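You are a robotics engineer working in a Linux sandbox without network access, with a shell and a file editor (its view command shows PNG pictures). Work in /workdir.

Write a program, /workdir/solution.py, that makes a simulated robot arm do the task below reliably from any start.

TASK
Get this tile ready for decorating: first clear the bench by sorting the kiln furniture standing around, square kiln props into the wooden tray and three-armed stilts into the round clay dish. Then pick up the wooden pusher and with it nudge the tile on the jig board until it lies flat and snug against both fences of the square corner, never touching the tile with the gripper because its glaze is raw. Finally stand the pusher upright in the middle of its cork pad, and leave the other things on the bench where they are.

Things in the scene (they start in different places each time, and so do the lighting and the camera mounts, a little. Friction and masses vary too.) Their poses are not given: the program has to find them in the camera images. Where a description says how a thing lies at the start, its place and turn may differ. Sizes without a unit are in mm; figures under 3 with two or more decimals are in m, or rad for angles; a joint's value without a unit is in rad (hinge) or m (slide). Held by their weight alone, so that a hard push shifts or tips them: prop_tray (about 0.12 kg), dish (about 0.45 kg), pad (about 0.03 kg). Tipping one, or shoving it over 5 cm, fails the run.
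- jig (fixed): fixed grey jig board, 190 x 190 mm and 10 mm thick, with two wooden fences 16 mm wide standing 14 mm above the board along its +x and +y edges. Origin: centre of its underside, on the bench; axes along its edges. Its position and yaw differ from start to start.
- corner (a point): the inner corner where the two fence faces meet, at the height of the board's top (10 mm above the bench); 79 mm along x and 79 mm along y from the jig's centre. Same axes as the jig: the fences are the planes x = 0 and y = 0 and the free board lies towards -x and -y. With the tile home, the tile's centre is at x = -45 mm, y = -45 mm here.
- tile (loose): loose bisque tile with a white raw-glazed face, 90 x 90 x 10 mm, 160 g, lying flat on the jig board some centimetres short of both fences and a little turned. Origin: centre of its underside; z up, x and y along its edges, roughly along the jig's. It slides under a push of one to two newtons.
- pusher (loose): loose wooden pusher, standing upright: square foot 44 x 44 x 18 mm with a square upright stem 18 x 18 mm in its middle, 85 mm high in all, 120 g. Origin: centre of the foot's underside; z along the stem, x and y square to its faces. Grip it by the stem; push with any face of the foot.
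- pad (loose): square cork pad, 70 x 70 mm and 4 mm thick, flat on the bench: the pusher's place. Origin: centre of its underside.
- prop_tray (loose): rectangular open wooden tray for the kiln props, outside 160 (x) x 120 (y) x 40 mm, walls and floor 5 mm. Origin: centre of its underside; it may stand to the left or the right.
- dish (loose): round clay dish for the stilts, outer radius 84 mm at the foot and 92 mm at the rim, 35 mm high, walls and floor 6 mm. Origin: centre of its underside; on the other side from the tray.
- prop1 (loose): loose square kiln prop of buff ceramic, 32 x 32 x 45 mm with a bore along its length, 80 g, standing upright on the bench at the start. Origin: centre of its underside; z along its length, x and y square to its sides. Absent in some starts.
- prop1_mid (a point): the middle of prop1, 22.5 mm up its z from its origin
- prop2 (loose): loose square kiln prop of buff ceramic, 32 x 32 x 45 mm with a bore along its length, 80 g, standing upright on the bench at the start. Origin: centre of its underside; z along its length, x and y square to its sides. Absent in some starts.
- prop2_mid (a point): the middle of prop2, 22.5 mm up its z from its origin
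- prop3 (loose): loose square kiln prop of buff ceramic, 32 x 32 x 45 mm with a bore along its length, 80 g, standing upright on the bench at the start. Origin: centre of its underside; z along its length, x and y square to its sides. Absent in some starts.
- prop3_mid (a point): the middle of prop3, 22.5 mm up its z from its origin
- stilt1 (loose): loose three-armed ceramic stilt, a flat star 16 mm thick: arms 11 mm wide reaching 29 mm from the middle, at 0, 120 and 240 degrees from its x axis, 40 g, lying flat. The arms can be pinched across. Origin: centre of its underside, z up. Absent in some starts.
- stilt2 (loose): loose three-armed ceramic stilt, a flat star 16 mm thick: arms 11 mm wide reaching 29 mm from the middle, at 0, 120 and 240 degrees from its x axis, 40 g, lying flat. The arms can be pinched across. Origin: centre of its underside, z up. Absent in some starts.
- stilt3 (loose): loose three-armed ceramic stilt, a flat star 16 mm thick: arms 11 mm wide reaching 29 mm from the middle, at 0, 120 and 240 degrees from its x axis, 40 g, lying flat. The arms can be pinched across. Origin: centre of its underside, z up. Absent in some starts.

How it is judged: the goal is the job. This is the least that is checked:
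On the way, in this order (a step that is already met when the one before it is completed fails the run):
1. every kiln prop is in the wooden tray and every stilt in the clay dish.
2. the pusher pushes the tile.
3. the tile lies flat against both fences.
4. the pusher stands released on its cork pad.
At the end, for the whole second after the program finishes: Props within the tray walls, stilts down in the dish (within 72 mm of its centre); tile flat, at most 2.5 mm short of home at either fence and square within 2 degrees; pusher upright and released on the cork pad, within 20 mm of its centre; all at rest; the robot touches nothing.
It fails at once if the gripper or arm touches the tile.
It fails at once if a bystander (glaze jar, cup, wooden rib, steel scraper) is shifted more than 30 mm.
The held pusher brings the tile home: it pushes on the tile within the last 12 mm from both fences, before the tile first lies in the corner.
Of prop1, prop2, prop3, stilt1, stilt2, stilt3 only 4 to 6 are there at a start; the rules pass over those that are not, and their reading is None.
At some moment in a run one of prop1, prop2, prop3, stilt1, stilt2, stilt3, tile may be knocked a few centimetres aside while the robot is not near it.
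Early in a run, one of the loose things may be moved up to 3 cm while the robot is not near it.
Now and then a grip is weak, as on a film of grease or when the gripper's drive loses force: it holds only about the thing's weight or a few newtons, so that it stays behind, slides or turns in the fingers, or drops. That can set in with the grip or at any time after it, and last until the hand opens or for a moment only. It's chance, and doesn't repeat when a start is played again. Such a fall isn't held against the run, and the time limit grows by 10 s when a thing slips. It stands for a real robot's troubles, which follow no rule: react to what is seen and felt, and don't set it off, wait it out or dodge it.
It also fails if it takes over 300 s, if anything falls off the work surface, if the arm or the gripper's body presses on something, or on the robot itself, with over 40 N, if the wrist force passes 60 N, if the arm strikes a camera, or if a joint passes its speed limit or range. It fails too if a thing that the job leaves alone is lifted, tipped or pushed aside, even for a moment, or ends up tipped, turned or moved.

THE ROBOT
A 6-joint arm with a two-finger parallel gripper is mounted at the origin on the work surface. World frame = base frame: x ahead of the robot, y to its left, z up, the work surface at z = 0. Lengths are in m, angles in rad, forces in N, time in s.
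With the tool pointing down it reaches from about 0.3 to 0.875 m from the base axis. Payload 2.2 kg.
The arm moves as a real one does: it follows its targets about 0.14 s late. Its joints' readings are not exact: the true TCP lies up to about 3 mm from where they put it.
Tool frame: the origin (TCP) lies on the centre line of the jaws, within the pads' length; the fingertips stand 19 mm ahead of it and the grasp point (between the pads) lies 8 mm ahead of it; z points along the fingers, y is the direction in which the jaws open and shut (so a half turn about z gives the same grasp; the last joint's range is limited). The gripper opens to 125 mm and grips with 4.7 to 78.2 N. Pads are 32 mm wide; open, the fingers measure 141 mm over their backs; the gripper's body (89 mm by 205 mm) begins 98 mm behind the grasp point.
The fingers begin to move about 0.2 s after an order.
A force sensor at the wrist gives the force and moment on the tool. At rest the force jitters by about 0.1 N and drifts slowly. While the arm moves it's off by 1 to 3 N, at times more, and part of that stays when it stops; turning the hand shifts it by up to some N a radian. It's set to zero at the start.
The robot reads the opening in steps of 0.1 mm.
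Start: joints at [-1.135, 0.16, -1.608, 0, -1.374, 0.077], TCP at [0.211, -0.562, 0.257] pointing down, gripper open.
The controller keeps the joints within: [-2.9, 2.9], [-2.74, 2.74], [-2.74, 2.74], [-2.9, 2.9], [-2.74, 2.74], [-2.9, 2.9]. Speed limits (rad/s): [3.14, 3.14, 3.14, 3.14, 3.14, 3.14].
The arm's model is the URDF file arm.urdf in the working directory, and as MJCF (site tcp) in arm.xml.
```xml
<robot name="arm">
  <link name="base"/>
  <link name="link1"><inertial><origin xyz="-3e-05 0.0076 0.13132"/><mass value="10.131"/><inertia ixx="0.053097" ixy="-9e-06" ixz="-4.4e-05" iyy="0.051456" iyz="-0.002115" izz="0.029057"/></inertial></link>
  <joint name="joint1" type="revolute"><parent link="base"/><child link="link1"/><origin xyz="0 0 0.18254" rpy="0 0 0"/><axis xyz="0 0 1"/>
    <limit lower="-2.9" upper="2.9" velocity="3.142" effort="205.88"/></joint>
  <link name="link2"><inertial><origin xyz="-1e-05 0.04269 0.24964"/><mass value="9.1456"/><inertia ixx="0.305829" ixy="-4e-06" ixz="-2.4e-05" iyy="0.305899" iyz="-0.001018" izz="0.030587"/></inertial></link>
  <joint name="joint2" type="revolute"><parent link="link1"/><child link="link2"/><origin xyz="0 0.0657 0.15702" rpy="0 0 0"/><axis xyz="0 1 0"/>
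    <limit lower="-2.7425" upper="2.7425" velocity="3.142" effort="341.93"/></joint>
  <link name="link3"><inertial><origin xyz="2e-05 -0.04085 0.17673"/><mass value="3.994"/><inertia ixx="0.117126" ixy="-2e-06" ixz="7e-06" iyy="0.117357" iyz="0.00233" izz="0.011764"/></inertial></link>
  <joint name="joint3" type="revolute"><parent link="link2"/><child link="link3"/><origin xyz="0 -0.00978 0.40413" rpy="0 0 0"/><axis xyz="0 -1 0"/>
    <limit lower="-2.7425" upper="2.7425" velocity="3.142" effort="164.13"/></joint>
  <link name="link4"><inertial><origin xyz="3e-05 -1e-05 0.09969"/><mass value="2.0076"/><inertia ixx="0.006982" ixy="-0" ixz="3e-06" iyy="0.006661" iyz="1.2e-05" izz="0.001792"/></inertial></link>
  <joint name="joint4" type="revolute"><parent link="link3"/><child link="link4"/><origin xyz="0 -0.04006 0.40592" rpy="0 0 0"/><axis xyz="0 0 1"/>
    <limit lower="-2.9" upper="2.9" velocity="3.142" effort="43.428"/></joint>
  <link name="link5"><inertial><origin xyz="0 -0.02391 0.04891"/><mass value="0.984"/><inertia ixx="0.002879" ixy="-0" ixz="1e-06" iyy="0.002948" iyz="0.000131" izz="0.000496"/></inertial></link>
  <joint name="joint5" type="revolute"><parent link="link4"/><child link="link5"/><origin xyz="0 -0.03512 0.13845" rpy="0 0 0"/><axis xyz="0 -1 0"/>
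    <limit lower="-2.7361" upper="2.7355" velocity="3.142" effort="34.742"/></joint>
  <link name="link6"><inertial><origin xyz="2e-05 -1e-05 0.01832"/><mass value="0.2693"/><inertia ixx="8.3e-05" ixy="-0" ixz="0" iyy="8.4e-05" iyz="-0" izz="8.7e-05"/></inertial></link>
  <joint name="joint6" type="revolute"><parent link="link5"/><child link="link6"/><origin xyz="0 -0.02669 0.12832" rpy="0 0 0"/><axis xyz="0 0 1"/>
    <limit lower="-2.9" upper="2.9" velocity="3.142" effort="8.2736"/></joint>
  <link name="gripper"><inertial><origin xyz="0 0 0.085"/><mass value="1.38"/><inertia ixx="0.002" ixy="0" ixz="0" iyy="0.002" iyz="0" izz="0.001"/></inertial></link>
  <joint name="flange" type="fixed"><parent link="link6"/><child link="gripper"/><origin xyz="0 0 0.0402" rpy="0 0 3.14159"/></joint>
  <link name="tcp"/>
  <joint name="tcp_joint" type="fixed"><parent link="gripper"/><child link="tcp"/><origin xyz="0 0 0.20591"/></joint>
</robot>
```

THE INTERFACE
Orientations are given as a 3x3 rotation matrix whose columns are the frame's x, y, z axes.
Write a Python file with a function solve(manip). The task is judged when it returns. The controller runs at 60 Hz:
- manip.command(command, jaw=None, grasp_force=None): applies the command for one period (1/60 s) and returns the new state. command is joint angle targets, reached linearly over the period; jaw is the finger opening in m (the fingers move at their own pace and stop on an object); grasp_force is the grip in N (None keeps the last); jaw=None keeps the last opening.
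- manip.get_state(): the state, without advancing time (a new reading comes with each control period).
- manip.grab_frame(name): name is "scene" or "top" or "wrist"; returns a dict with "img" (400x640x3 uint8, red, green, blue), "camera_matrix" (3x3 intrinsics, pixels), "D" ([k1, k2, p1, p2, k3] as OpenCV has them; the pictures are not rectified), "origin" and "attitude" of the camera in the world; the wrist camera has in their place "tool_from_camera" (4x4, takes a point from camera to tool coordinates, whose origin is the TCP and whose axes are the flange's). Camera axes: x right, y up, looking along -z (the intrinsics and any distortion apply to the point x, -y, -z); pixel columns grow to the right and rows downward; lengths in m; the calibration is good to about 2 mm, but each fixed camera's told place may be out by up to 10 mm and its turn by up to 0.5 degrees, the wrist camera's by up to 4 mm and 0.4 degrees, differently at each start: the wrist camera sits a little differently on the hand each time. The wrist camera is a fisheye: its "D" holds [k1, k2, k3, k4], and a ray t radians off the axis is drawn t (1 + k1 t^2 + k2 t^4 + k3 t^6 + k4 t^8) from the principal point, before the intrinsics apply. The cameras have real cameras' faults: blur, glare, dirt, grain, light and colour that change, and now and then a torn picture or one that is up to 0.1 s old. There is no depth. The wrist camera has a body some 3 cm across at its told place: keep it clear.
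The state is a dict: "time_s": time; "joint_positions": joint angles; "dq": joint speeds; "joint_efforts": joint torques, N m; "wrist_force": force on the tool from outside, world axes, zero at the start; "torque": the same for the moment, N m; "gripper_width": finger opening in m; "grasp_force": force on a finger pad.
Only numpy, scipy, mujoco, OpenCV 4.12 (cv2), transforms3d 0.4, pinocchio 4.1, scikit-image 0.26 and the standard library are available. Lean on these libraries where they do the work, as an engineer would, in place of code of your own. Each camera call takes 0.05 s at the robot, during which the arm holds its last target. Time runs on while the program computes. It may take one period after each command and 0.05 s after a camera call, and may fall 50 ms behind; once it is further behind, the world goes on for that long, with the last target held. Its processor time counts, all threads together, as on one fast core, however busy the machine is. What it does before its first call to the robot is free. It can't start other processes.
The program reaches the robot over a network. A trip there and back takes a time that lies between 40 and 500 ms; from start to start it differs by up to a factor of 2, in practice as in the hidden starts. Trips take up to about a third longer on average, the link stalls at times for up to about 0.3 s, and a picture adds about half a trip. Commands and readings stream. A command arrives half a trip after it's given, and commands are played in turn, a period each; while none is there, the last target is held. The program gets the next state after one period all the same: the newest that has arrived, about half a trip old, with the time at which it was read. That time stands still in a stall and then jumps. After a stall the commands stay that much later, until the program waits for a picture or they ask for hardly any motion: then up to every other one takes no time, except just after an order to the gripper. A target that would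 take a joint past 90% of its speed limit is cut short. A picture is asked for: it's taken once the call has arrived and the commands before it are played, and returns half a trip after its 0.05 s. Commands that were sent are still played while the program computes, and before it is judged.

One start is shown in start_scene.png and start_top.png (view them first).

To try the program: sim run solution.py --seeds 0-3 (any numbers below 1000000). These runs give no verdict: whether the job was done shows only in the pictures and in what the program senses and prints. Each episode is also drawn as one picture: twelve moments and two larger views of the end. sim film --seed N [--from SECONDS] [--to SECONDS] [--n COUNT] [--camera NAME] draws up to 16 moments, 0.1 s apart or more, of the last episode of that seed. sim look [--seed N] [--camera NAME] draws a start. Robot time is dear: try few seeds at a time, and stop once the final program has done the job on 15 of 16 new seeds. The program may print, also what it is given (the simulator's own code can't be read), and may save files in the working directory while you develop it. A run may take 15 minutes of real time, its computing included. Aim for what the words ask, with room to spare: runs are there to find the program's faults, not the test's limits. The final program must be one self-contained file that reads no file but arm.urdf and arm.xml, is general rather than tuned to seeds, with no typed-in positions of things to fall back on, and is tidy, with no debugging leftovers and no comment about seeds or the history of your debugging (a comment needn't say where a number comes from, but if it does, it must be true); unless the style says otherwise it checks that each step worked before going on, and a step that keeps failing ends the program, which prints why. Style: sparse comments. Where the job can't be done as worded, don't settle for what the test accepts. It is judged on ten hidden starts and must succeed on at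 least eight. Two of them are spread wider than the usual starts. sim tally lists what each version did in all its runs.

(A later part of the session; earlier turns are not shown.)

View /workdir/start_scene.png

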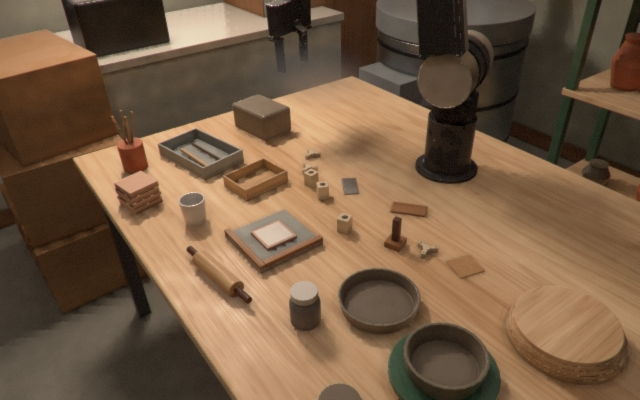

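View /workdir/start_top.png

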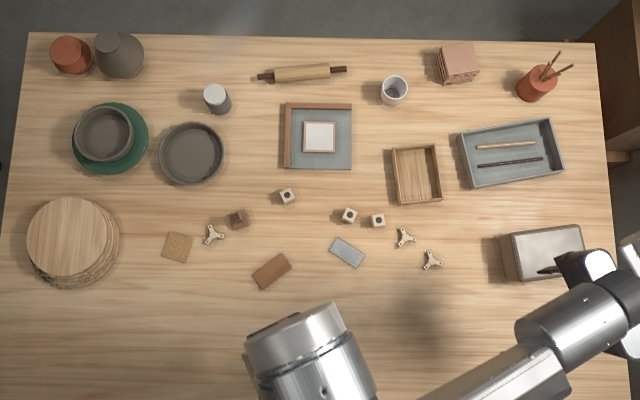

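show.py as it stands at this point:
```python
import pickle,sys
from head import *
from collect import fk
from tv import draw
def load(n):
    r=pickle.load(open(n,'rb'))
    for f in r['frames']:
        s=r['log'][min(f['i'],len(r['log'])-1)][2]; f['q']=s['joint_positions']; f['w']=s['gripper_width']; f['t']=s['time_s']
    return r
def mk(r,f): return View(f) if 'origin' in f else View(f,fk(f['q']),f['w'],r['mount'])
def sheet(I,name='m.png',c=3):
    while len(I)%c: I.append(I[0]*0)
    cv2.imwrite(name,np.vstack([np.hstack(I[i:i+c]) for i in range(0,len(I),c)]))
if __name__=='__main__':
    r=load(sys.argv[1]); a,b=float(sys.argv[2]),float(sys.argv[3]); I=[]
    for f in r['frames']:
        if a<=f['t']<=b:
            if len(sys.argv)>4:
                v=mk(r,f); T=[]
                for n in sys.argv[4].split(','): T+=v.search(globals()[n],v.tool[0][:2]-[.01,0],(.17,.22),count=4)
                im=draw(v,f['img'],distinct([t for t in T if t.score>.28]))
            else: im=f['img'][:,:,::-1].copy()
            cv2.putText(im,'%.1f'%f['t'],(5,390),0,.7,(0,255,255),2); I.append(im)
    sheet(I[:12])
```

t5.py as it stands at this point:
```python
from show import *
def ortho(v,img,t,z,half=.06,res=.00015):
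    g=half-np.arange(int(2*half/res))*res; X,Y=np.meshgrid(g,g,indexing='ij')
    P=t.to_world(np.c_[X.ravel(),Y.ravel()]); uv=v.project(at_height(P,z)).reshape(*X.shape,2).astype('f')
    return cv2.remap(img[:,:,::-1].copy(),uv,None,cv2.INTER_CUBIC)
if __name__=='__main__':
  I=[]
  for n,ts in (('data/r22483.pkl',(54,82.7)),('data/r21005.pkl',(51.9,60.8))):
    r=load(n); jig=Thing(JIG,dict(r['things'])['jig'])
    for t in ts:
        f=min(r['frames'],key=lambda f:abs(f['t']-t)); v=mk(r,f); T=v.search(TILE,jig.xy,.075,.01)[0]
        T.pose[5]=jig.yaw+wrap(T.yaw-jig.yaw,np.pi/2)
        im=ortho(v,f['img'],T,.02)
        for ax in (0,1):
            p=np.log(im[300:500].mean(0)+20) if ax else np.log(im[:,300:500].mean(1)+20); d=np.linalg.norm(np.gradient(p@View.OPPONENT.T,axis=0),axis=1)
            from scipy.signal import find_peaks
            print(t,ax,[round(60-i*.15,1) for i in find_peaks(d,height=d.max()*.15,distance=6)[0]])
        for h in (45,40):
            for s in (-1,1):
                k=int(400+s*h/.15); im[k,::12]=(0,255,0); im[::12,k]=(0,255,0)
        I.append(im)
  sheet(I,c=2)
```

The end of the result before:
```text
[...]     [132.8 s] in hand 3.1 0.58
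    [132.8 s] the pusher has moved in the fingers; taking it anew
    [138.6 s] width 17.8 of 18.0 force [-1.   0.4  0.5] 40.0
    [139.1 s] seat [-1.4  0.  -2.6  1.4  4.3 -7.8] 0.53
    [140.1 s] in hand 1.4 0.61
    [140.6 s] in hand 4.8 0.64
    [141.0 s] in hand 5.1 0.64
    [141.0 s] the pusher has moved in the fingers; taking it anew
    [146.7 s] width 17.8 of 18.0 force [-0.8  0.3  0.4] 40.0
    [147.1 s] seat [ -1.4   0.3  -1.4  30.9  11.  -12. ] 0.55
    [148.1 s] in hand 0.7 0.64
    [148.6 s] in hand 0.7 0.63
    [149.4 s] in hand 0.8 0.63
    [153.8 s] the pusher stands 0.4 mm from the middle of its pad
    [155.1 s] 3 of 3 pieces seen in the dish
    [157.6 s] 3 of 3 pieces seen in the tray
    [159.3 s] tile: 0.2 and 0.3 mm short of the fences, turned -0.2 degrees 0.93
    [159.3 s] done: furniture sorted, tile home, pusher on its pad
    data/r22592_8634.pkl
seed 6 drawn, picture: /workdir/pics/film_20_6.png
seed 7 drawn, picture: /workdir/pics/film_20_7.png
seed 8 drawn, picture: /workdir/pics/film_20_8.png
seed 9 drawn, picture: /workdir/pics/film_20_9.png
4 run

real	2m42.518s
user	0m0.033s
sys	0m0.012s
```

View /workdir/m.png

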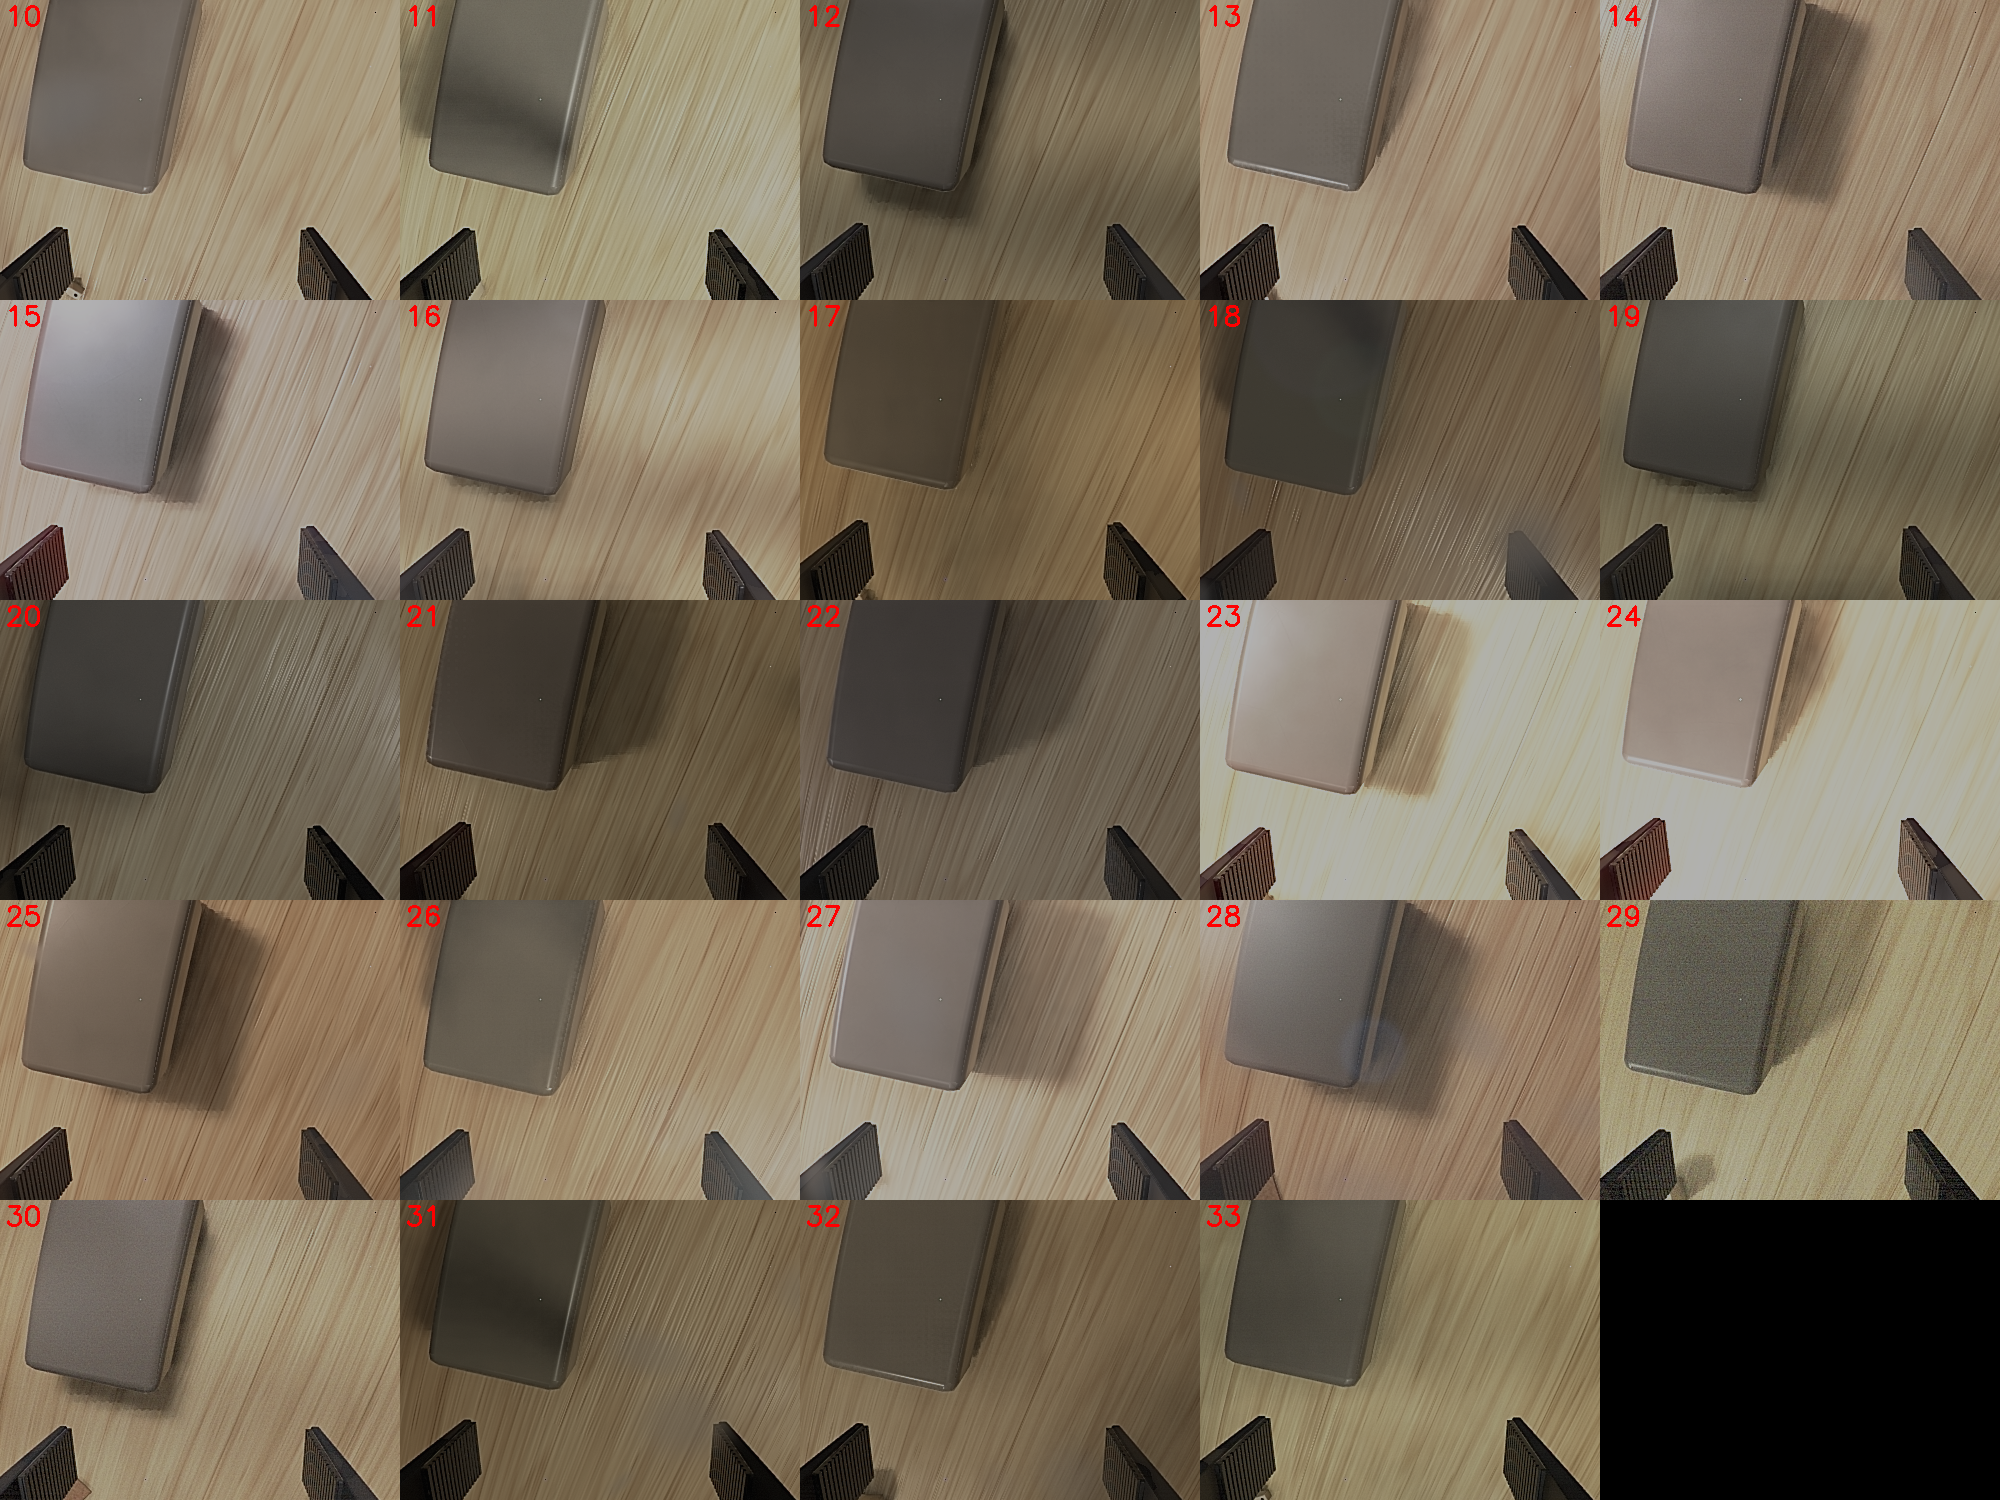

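```bash
cd /workdir; cat > t9.py <<'E'
from show import *
import glob
np.set_printoptions(precision=1,suppress=True,linewidth=170)
I=[]
for g in ['data/r22483.pkl','data/r22592_8634.pkl','data/r24336_7584.pkl','data/r24900_7003.pkl','data/r23339.pkl']:
    r=load(g); base=None; print(g)
    for f in r['frames']:
        if not .015<f['w']<.02: base=None; continue
        v=mk(r,f); p,R=v.tool; yaw=np.arctan2(R[1,0],R[0,0])
        if base is None:
            s=v.fit(Thing(HELD_PUSHER,np.r_[p[:2],p[2]-.049,0,0,yaw]),SPATIAL,(6,4,3,2,2)); base=v,s; print(' base %.2f'%s.score); 
            I.append(draw(v,f['img'],[s],3)[550:1050,700:1050]); continue
        b,s=base; v.origin,v.axes=b.origin,b.axes
        def sh(t):
            seen=v.fit(t,SPATIAL,(6,4,3,2)); d=b.project(seen.edge_points())-b.project(t.edge_points()); n=v.edges(t)[2]; d=abs((d*n).sum(1))
            return '%.2f max%.1f mean%.1f s%.2f'%(v.score(t)/s.score,d.max(),d.mean(),seen.score)
        print('  %.1f'%f['t'],sh(s),'| 4mm',sh(Thing(HELD_PUSHER,s.pose+[0,0,.004,0,0,0])),'| 8mm',sh(Thing(HELD_PUSHER,s.pose+[0,0,.008,0,0,0])))
        if '22592' in g and f['t']>120 or '22483' in g and f['t']<52: I.append(draw(v,f['img'],[s],3)[550:1050,700:1050])
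sheet(I[:24],c=6)
E
python t9.py
```

View /workdir/m.png

```text
data/r22483.pkl
 base 0.66
  27.8 0.46 max2.2 mean1.3 s0.37 | 4mm 0.39 max6.8 mean2.4 s0.31 | 8mm 0.30 max5.4 mean2.4 s0.31
  28.3 0.47 max2.0 mean1.2 s0.36 | 4mm 0.39 max6.1 mean2.3 s0.31 | 8mm 0.30 max5.4 mean2.4 s0.31
 base 0.64
  34.8 0.94 max1.4 mean0.6 s0.62 | 4mm 0.70 max5.9 mean2.2 s0.62 | 8mm 0.50 max4.3 mean2.2 s0.53
  39.4 1.13 max0.7 mean0.3 s0.72 | 4mm 0.68 max4.7 mean2.0 s0.71 | 8mm 0.52 max2.8 mean1.2 s0.41
  50.9 0.84 max4.8 mean1.8 s0.72 | 4mm 0.91 max7.6 mean2.2 s0.70 | 8mm 0.76 max7.8 mean2.4 s0.61
  51.4 0.84 max4.7 mean1.8 s0.73 | 4mm 0.92 max7.9 mean2.3 s0.71 | 8mm 0.78 max8.6 mean2.7 s0.63
 base 0.75
  57.4 0.99 max0.7 mean0.2 s0.73 | 4mm 0.64 max4.9 mean2.0 s0.71 | 8mm 0.61 max4.1 mean1.2 s0.51
  57.9 0.97 max0.3 mean0.1 s0.73 | 4mm 0.63 max4.8 mean2.2 s0.70 | 8mm 0.61 max4.3 mean1.4 s0.54
  62.2 0.98 max0.6 mean0.2 s0.73 | 4mm 0.64 max4.3 mean2.1 s0.70 | 8mm 0.64 max2.4 mean1.1 s0.50
  68.1 0.98 max0.5 mean0.2 s0.74 | 4mm 0.66 max4.9 mean1.8 s0.73 | 8mm 0.62 max9.7 mean1.9 s0.57
  73.8 1.00 max0.2 mean0.1 s0.75 | 4mm 0.66 max4.1 mean1.7 s0.72 | 8mm 0.64 max2.9 mean1.3 s0.53
  78.2 0.99 max0.4 mean0.1 s0.74 | 4mm 0.65 max4.0 mean1.8 s0.72 | 8mm 0.66 max2.3 mean1.0 s0.53
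  82.7 0.99 max0.2 mean0.1 s0.74 | 4mm 0.65 max3.9 mean1.8 s0.71 | 8mm 0.66 max2.9 mean1.2 s0.53
  85.7 0.92 max0.6 mean0.3 s0.70 | 4mm 0.55 max5.1 mean2.3 s0.68 | 8mm 0.36 max9.7 mean2.3 s0.46
data/r22592_8634.pkl
 base 0.68
  106.4 0.96 max1.2 mean0.4 s0.65 | 4mm 0.68 max5.6 mean1.9 s0.65 | 8mm 0.61 max1.7 mean0.6 s0.45
  108.8 0.99 max0.4 mean0.1 s0.67 | 4mm 0.64 max5.7 mean2.0 s0.63 | 8mm 0.60 max2.1 mean1.0 s0.45
  116.2 0.99 max0.8 mean0.4 s0.66 | 4mm 0.63 max4.6 mean1.2 s0.63 | 8mm 0.56 max5.3 mean2.0 s0.50
  121.2 0.92 max2.3 mean0.8 s0.58 | 4mm 0.57 max6.2 mean1.4 s0.58 | 8mm 0.49 max10.5 mean3.2 s0.56
  126.7 0.98 max0.9 mean0.4 s0.66 | 4mm 0.61 max5.5 mean2.1 s0.64 | 8mm 0.56 max4.6 mean1.7 s0.45
  130.6 0.94 max0.5 mean0.1 s0.64 | 4mm 0.68 max4.4 mean1.4 s0.58 | 8mm 0.60 max2.9 mean1.4 s0.48
  132.3 0.85 max3.6 mean0.8 s0.60 | 4mm 0.52 max5.6 mean2.1 s0.58 | 8mm 0.41 max3.5 mean1.9 s0.46
  132.8 0.86 max4.0 mean0.9 s0.58 | 4mm 0.52 max5.6 mean2.1 s0.57 | 8mm 0.41 max2.4 mean1.6 s0.40
 base 0.54
  140.1 1.07 max3.4 mean0.9 s0.64 | 4mm 0.62 max5.3 mean2.3 s0.59 | 8mm 0.35 max4.6 mean1.6 s0.38
  140.6 1.09 max3.4 mean0.9 s0.64 | 4mm 0.60 max5.1 mean2.4 s0.63 | 8mm 0.34 max4.4 mean1.6 s0.38
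  141.0 1.10 max3.2 mean0.8 s0.64 | 4mm 0.60 max5.2 mean2.5 s0.63 | 8mm 0.32 max4.7 mean1.6 s0.40
 base 0.55
  148.1 1.11 max0.9 mean0.5 s0.64 | 4mm 0.65 max5.3 mean2.1 s0.61 | 8mm 0.36 max3.4 mean1.5 s0.39
  148.6 1.10 max0.9 mean0.5 s0.63 | 4mm 0.64 max5.2 mean2.1 s0.62 | 8mm 0.34 max2.8 mean1.1 s0.32
  149.4 1.11 max0.9 mean0.5 s0.63 | 4mm 0.65 max5.2 mean2.1 s0.63 | 8mm 0.35 max4.9 mean1.9 s0.41
data/r24336_7584.pkl
 base 0.71
  101.4 1.01 max1.3 mean0.4 s0.74 | 4mm 0.77 max5.1 mean1.6 s0.75 | 8mm 0.58 max4.1 mean1.5 s0.50
  105.4 1.04 max1.7 mean0.6 s0.78 | 4mm 0.80 max4.9 mean1.6 s0.76 | 8mm 0.41 max4.7 mean2.3 s0.60
  111.9 1.13 max1.2 mean0.8 s0.82 | 4mm 0.91 max3.4 mean1.2 s0.80 | 8mm 0.67 max3.6 mean2.0 s0.61
  118.3 1.14 max1.2 mean0.5 s0.81 | 4mm 0.86 max5.5 mean1.9 s0.83 | 8mm 0.59 max48.4 mean9.6 s0.55
  124.3 1.12 max1.2 mean0.7 s0.81 | 4mm 0.89 max4.4 mean1.5 s0.82 | 8mm 0.66 max4.1 mean2.2 s0.62
  126.9 1.05 max1.8 mean0.6 s0.78 | 4mm 0.90 max2.9 mean1.2 s0.77 | 8mm 0.43 max6.7 mean2.7 s0.73
  128.6 1.02 max2.0 mean0.6 s0.75 | 4mm 0.85 max4.6 mean1.4 s0.77 | 8mm 0.40 max3.6 mean1.8 s0.61
data/r24900_7003.pkl
 base 0.65
  93.8 0.95 max0.6 mean0.2 s0.63 | 4mm 0.68 max4.8 mean1.6 s0.67 | 8mm 0.50 max3.9 mean2.1 s0.51
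  97.0 0.93 max1.0 mean0.5 s0.66 | 4mm 0.82 max3.3 mean1.0 s0.71 | 8mm 0.63 max7.4 mean2.0 s0.61
  103.7 1.14 max1.4 mean0.6 s0.77 | 4mm 0.87 max2.6 mean0.9 s0.73 | 8mm 0.66 max4.3 mean1.7 s0.54
  109.7 1.01 max1.5 mean0.4 s0.67 | 4mm 0.72 max4.7 mean1.9 s0.68 | 8mm 0.61 max7.5 mean2.7 s0.66
  115.3 1.18 max1.2 mean0.5 s0.78 | 4mm 0.86 max2.6 mean1.1 s0.75 | 8mm 0.74 max3.1 mean1.6 s0.59
  117.5 0.98 max1.7 mean0.5 s0.69 | 4mm 0.87 max2.9 mean0.9 s0.72 | 8mm 0.62 max7.3 mean1.9 s0.61
  119.5 0.94 max2.5 mean0.8 s0.68 | 4mm 0.70 max3.8 mean1.3 s0.68 | 8mm 0.53 max4.2 mean1.8 s0.48
data/r23339.pkl
 base 0.77
  80.1 1.03 max0.3 mean0.1 s0.80 | 4mm 0.75 max4.8 mean1.9 s0.80 | 8mm 0.51 max3.8 mean2.1 s0.62
 base 0.82
  87.6 1.00 max0.2 mean0.1 s0.82 | 4mm 0.69 max4.6 mean1.8 s0.82 | 8mm 0.42 max4.0 mean2.5 s0.64
 base 0.78
  95.1 1.01 max0.2 mean0.0 s0.79 | 4mm 0.74 max4.9 mean1.9 s0.79 | 8mm 0.52 max4.3 mean2.6 s0.64
 base 0.79
  102.5 1.01 max0.1 mean0.0 s0.80 | 4mm 0.71 max4.4 mean1.8 s0.81 | 8mm 0.48 max4.2 mean2.3 s0.64
 base 0.81
  109.9 0.98 max0.2 mean0.1 s0.79 | 4mm 0.72 max4.4 mean1.8 s0.79 | 8mm 0.44 max4.5 mean2.5 s0.67
 base 0.79
  117.2 0.98 max0.1 mean0.0 s0.78 | 4mm 0.75 max4.3 mean1.7 s0.78 | 8mm 0.47 max4.1 mean2.6 s0.66
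```

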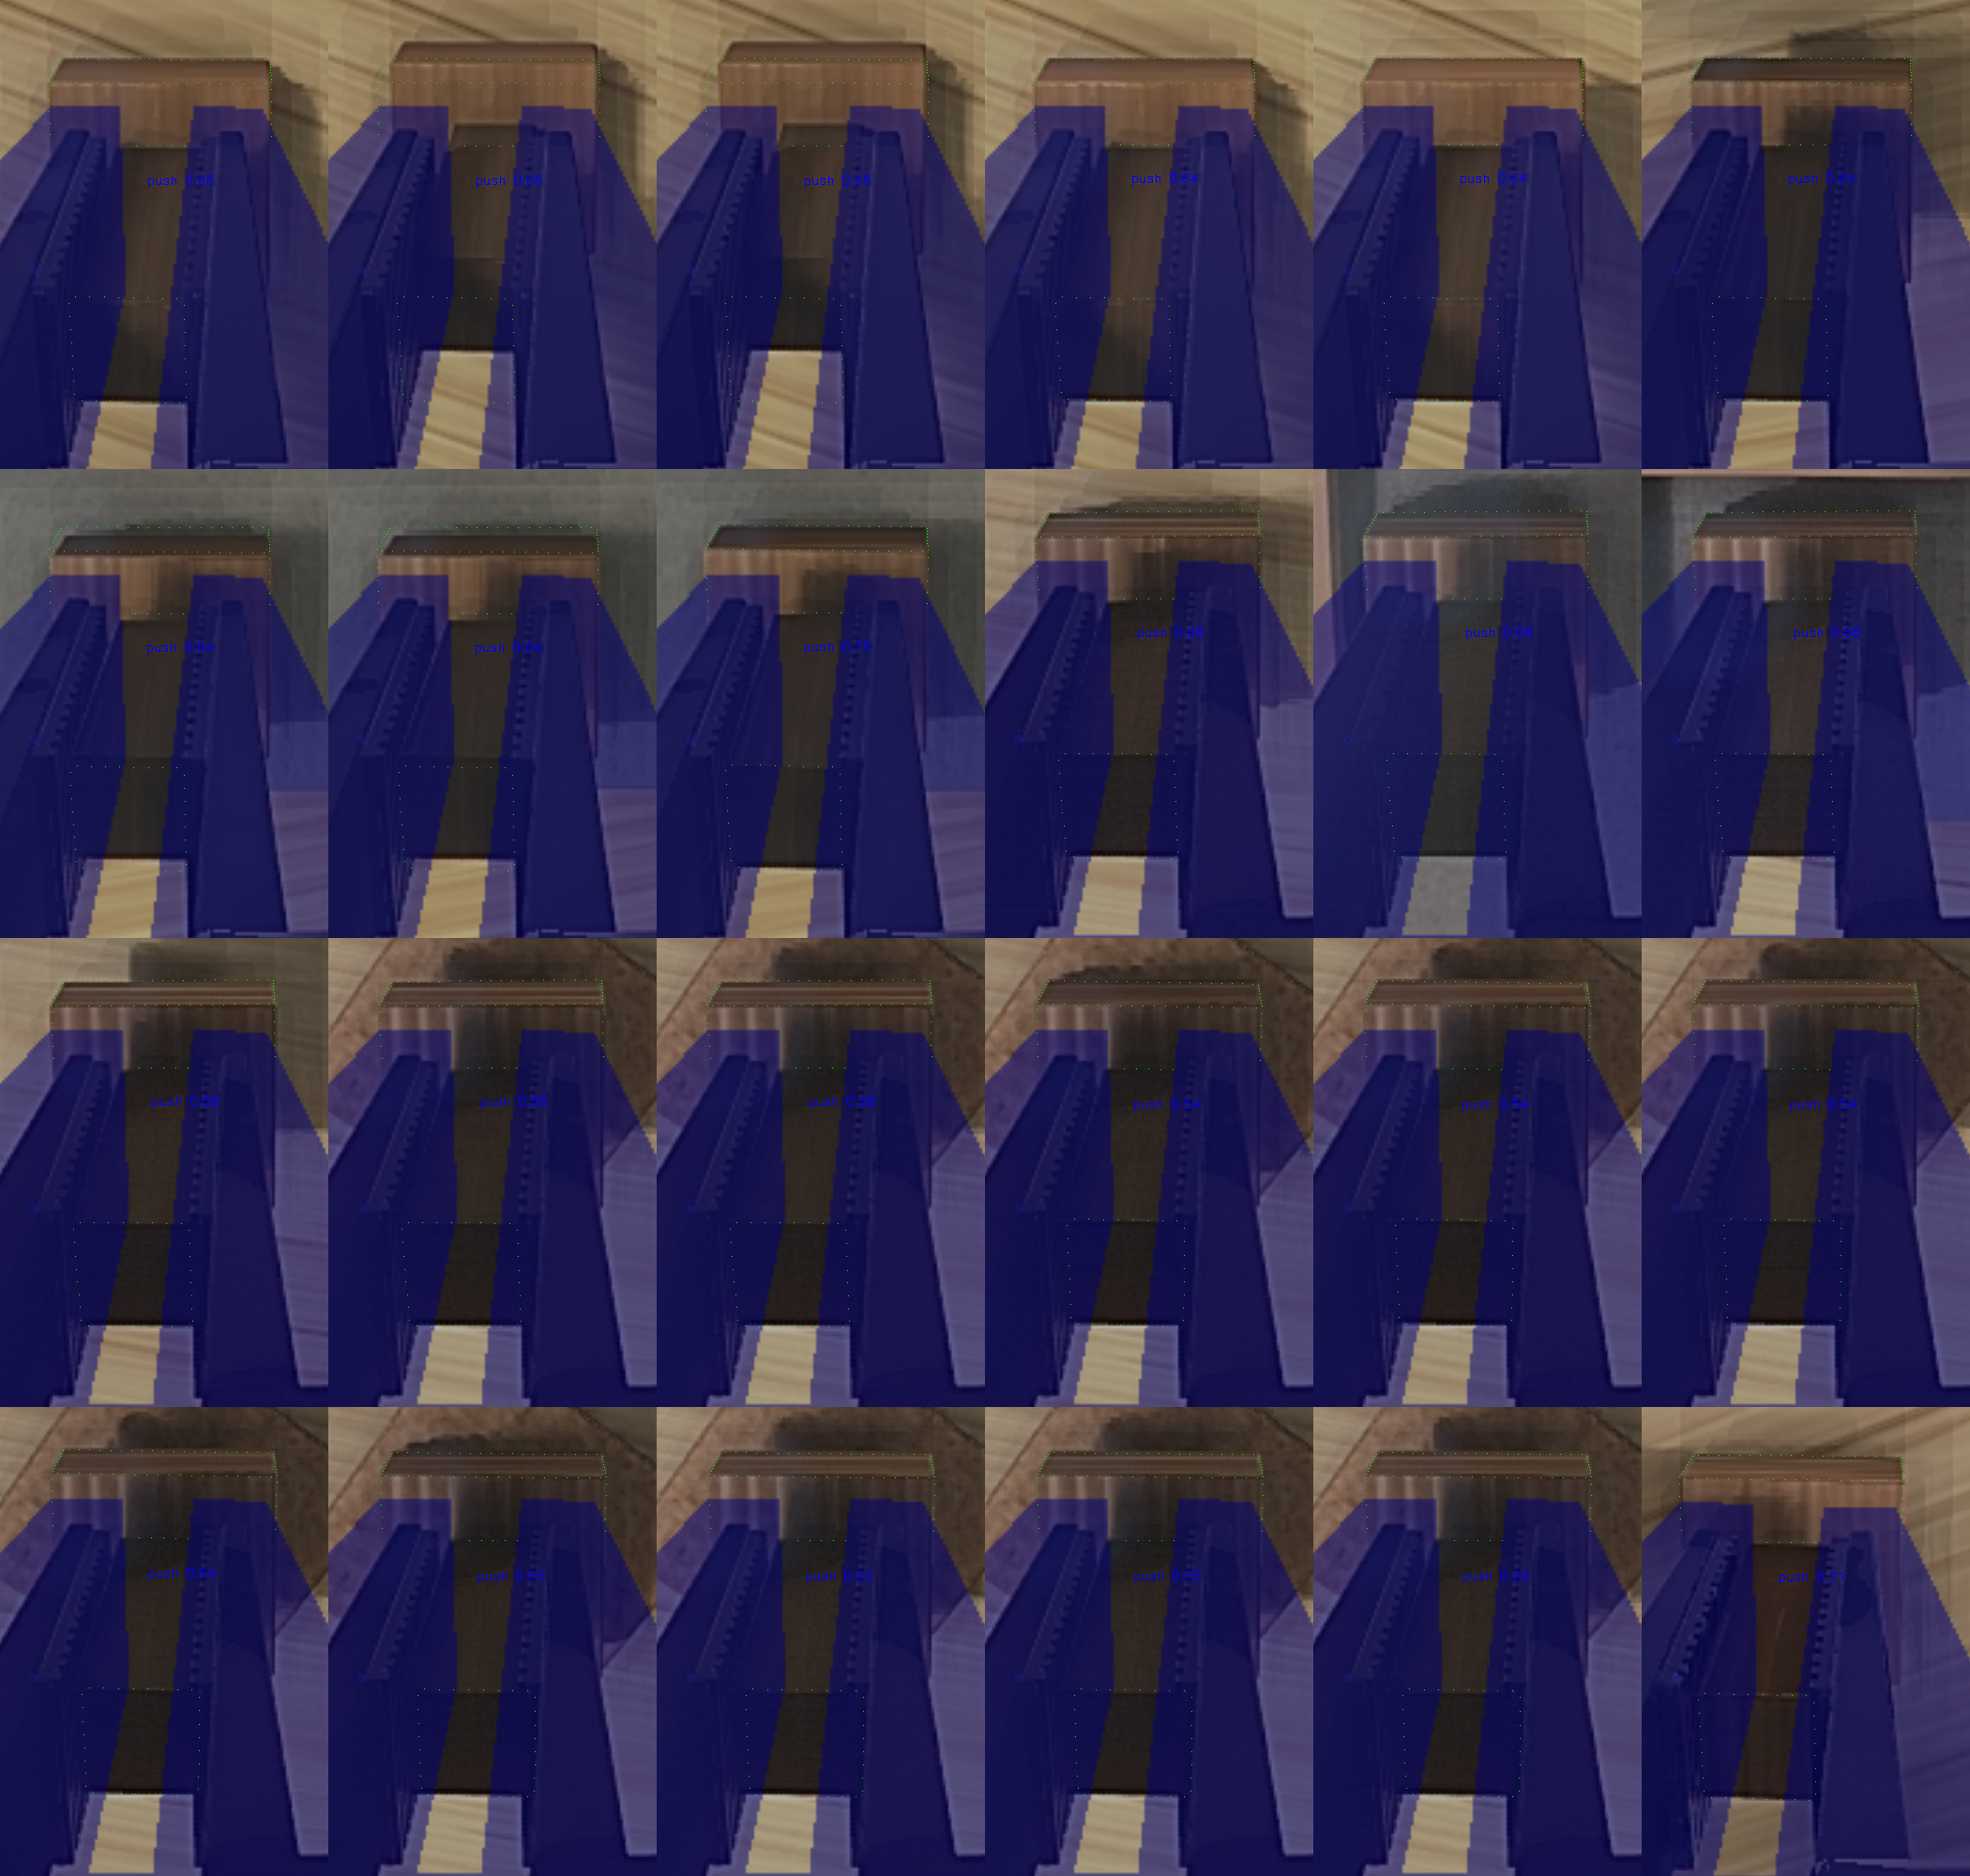

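```bash
cd /workdir; cat > t9.py <<'E'
from show import *
from scipy.signal import find_peaks
import glob
def ends(v):
    p,R=v.tool; px=v.project(p+np.array([[-9,y,-36] for y in (-3,0,3)])*MM@R.T); off=np.arange(-24,24,.5)
    s=np.sqrt(np.maximum(v.profiles(px,np.array([[0,1.]]*3),off)[0].mean(0),0)); k=find_peaks(s,height=.35*s.max())[0]
    return [(float(off[i]),round(float(s[i]/s.max()),2)) for i in k]
for g in sorted(glob.glob('data/r*')):
    r=load(g); print(g)
    for f in r['frames']:
        if .015<f['w']<.02: print('%.0f'%f['t'],ends(mk(r,f)),end=' ')
    print()
E
python t9.py
```

```text
data/r20814_2404.pkl

data/r20814_7046.pkl
88 [(-2.0, 1.0)] 89 [(-2.0, 1.0)] 93 [(-2.0, 1.0)] 100 [(-2.0, 1.0)] 106 [(-2.0, 1.0)] 112 [(-2.0, 1.0)] 116 [(-2.0, 1.0)] 120 [(-2.0, 1.0)] 122 [(-2.0, 1.0)] 
data/r21005.pkl
27 [(0.5, 1.0)] 28 [(0.5, 1.0)] 33 [(0.5, 1.0)] 40 [(0.5, 1.0)] 46 [(0.5, 1.0)] 52 [(0.5, 1.0)] 55 [(0.5, 1.0)] 
data/r21342_6214.pkl
80 [(-3.0, 1.0)] 82 [(-3.5, 1.0)] 86 [(-3.5, 1.0)] 93 [(-3.5, 1.0)] 99 [(-3.5, 1.0)] 102 [(-3.5, 1.0)] 104 [(-3.5, 1.0)] 
data/r22390_6058.pkl

data/r22483.pkl
27 [(-2.5, 0.52), (0.5, 1.0)] 28 [(-20.5, 0.56), (-17.5, 1.0)] 28 [(-20.5, 0.61), (-18.0, 1.0)] 34 [(-2.5, 0.57), (-0.5, 1.0)] 35 [(-2.5, 0.51), (-0.5, 1.0)] 39 [(-2.5, 0.55), (-0.5, 1.0)] 51 [(-6.5, 0.66), (-4.0, 1.0)] 51 [(-6.5, 0.66), (-4.0, 1.0)] 57 [(-3.5, 0.49), (-0.5, 1.0)] 57 [(-3.5, 0.5), (-0.5, 1.0)] 58 [(-3.5, 0.5), (-0.5, 1.0)] 62 [(-3.5, 0.5), (-0.5, 1.0)] 68 [(-0.5, 1.0)] 74 [(-3.5, 0.5), (-0.5, 1.0)] 78 [(-3.5, 0.49), (-0.5, 1.0)] 83 [(-3.5, 0.49), (-0.5, 1.0)] 86 [(-3.5, 0.5), (-0.5, 1.0)] 
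data/r22483_7743.pkl
105 [(-3.0, 0.44), (-0.5, 1.0)] 106 [(-3.5, 0.46), (-0.5, 1.0)] 109 [(-3.5, 0.49), (-0.5, 1.0)] 117 [(-0.5, 1.0)] 122 [(-0.5, 1.0)] 128 [(-3.5, 0.46), (-0.5, 1.0)] 130 [(-3.5, 0.51), (-0.5, 1.0)] 131 [(-3.5, 0.49), (-0.5, 1.0)] 
data/r22592_8634.pkl
105 [(-3.5, 0.4), (-0.5, 1.0)] 106 [(-0.5, 1.0)] 109 [(-3.5, 0.36), (-0.5, 1.0)] 116 [(-3.5, 0.41), (-1.0, 1.0)] 121 [(-0.5, 1.0)] 127 [(-3.5, 0.42), (-0.5, 1.0)] 131 [(-3.5, 0.39), (-0.5, 1.0)] 132 [(-0.5, 1.0)] 133 [(-0.5, 1.0)] 139 [(-1.5, 1.0)] 140 [(-1.5, 1.0)] 141 [(-1.5, 1.0)] 141 [(-1.5, 1.0)] 147 [(-0.5, 1.0)] 148 [(-0.5, 1.0)] 149 [(-0.5, 1.0)] 149 [(-0.5, 1.0)] 
data/r23339.pkl
80 [(-2.0, 1.0)] 80 [(-2.0, 1.0)] 87 [(-2.5, 1.0)] 88 [(-2.5, 1.0)] 95 [(-2.0, 1.0)] 95 [(-2.0, 1.0)] 102 [(-2.0, 1.0)] 103 [(-2.0, 1.0)] 109 [(-2.0, 1.0)] 110 [(-2.0, 1.0)] 117 [(-1.5, 1.0)] 117 [(-1.5, 1.0)] 
data/r23844_6876.pkl
89 [(-2.5, 1.0)] 90 [(-2.5, 1.0)] 92 [(-2.5, 1.0)] 99 [(-2.5, 1.0)] 104 [(-2.5, 1.0)] 110 [(-2.5, 1.0)] 114 [(-2.5, 1.0)] 116 [(-2.5, 1.0)] 
data/r24336_7584.pkl
100 [(-1.0, 1.0)] 101 [(-1.0, 1.0)] 105 [(-1.0, 1.0)] 112 [(-1.5, 1.0)] 118 [(-1.5, 1.0)] 124 [(-1.0, 1.0)] 127 [(-1.0, 1.0), (16.5, 0.43)] 129 [(-1.0, 1.0)] 
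data/r24900_1702.pkl

data/r24900_7003.pkl
93 [(-2.0, 1.0)] 94 [(-2.0, 1.0)] 97 [(-2.0, 1.0)] 104 [(-2.0, 1.0), (2.0, 0.78), (5.0, 0.46)] 110 [(-2.0, 1.0)] 115 [(-2.0, 1.0), (6.0, 0.71), (9.0, 0.5), (20.0, 0.56), (23.0, 0.53)] 117 [(-2.0, 1.0)] 120 [(-2.0, 0.79), (-0.5, 0.69), (13.0, 1.0), (14.0, 1.0), (17.0, 0.94), (19.5, 0.74)]
```

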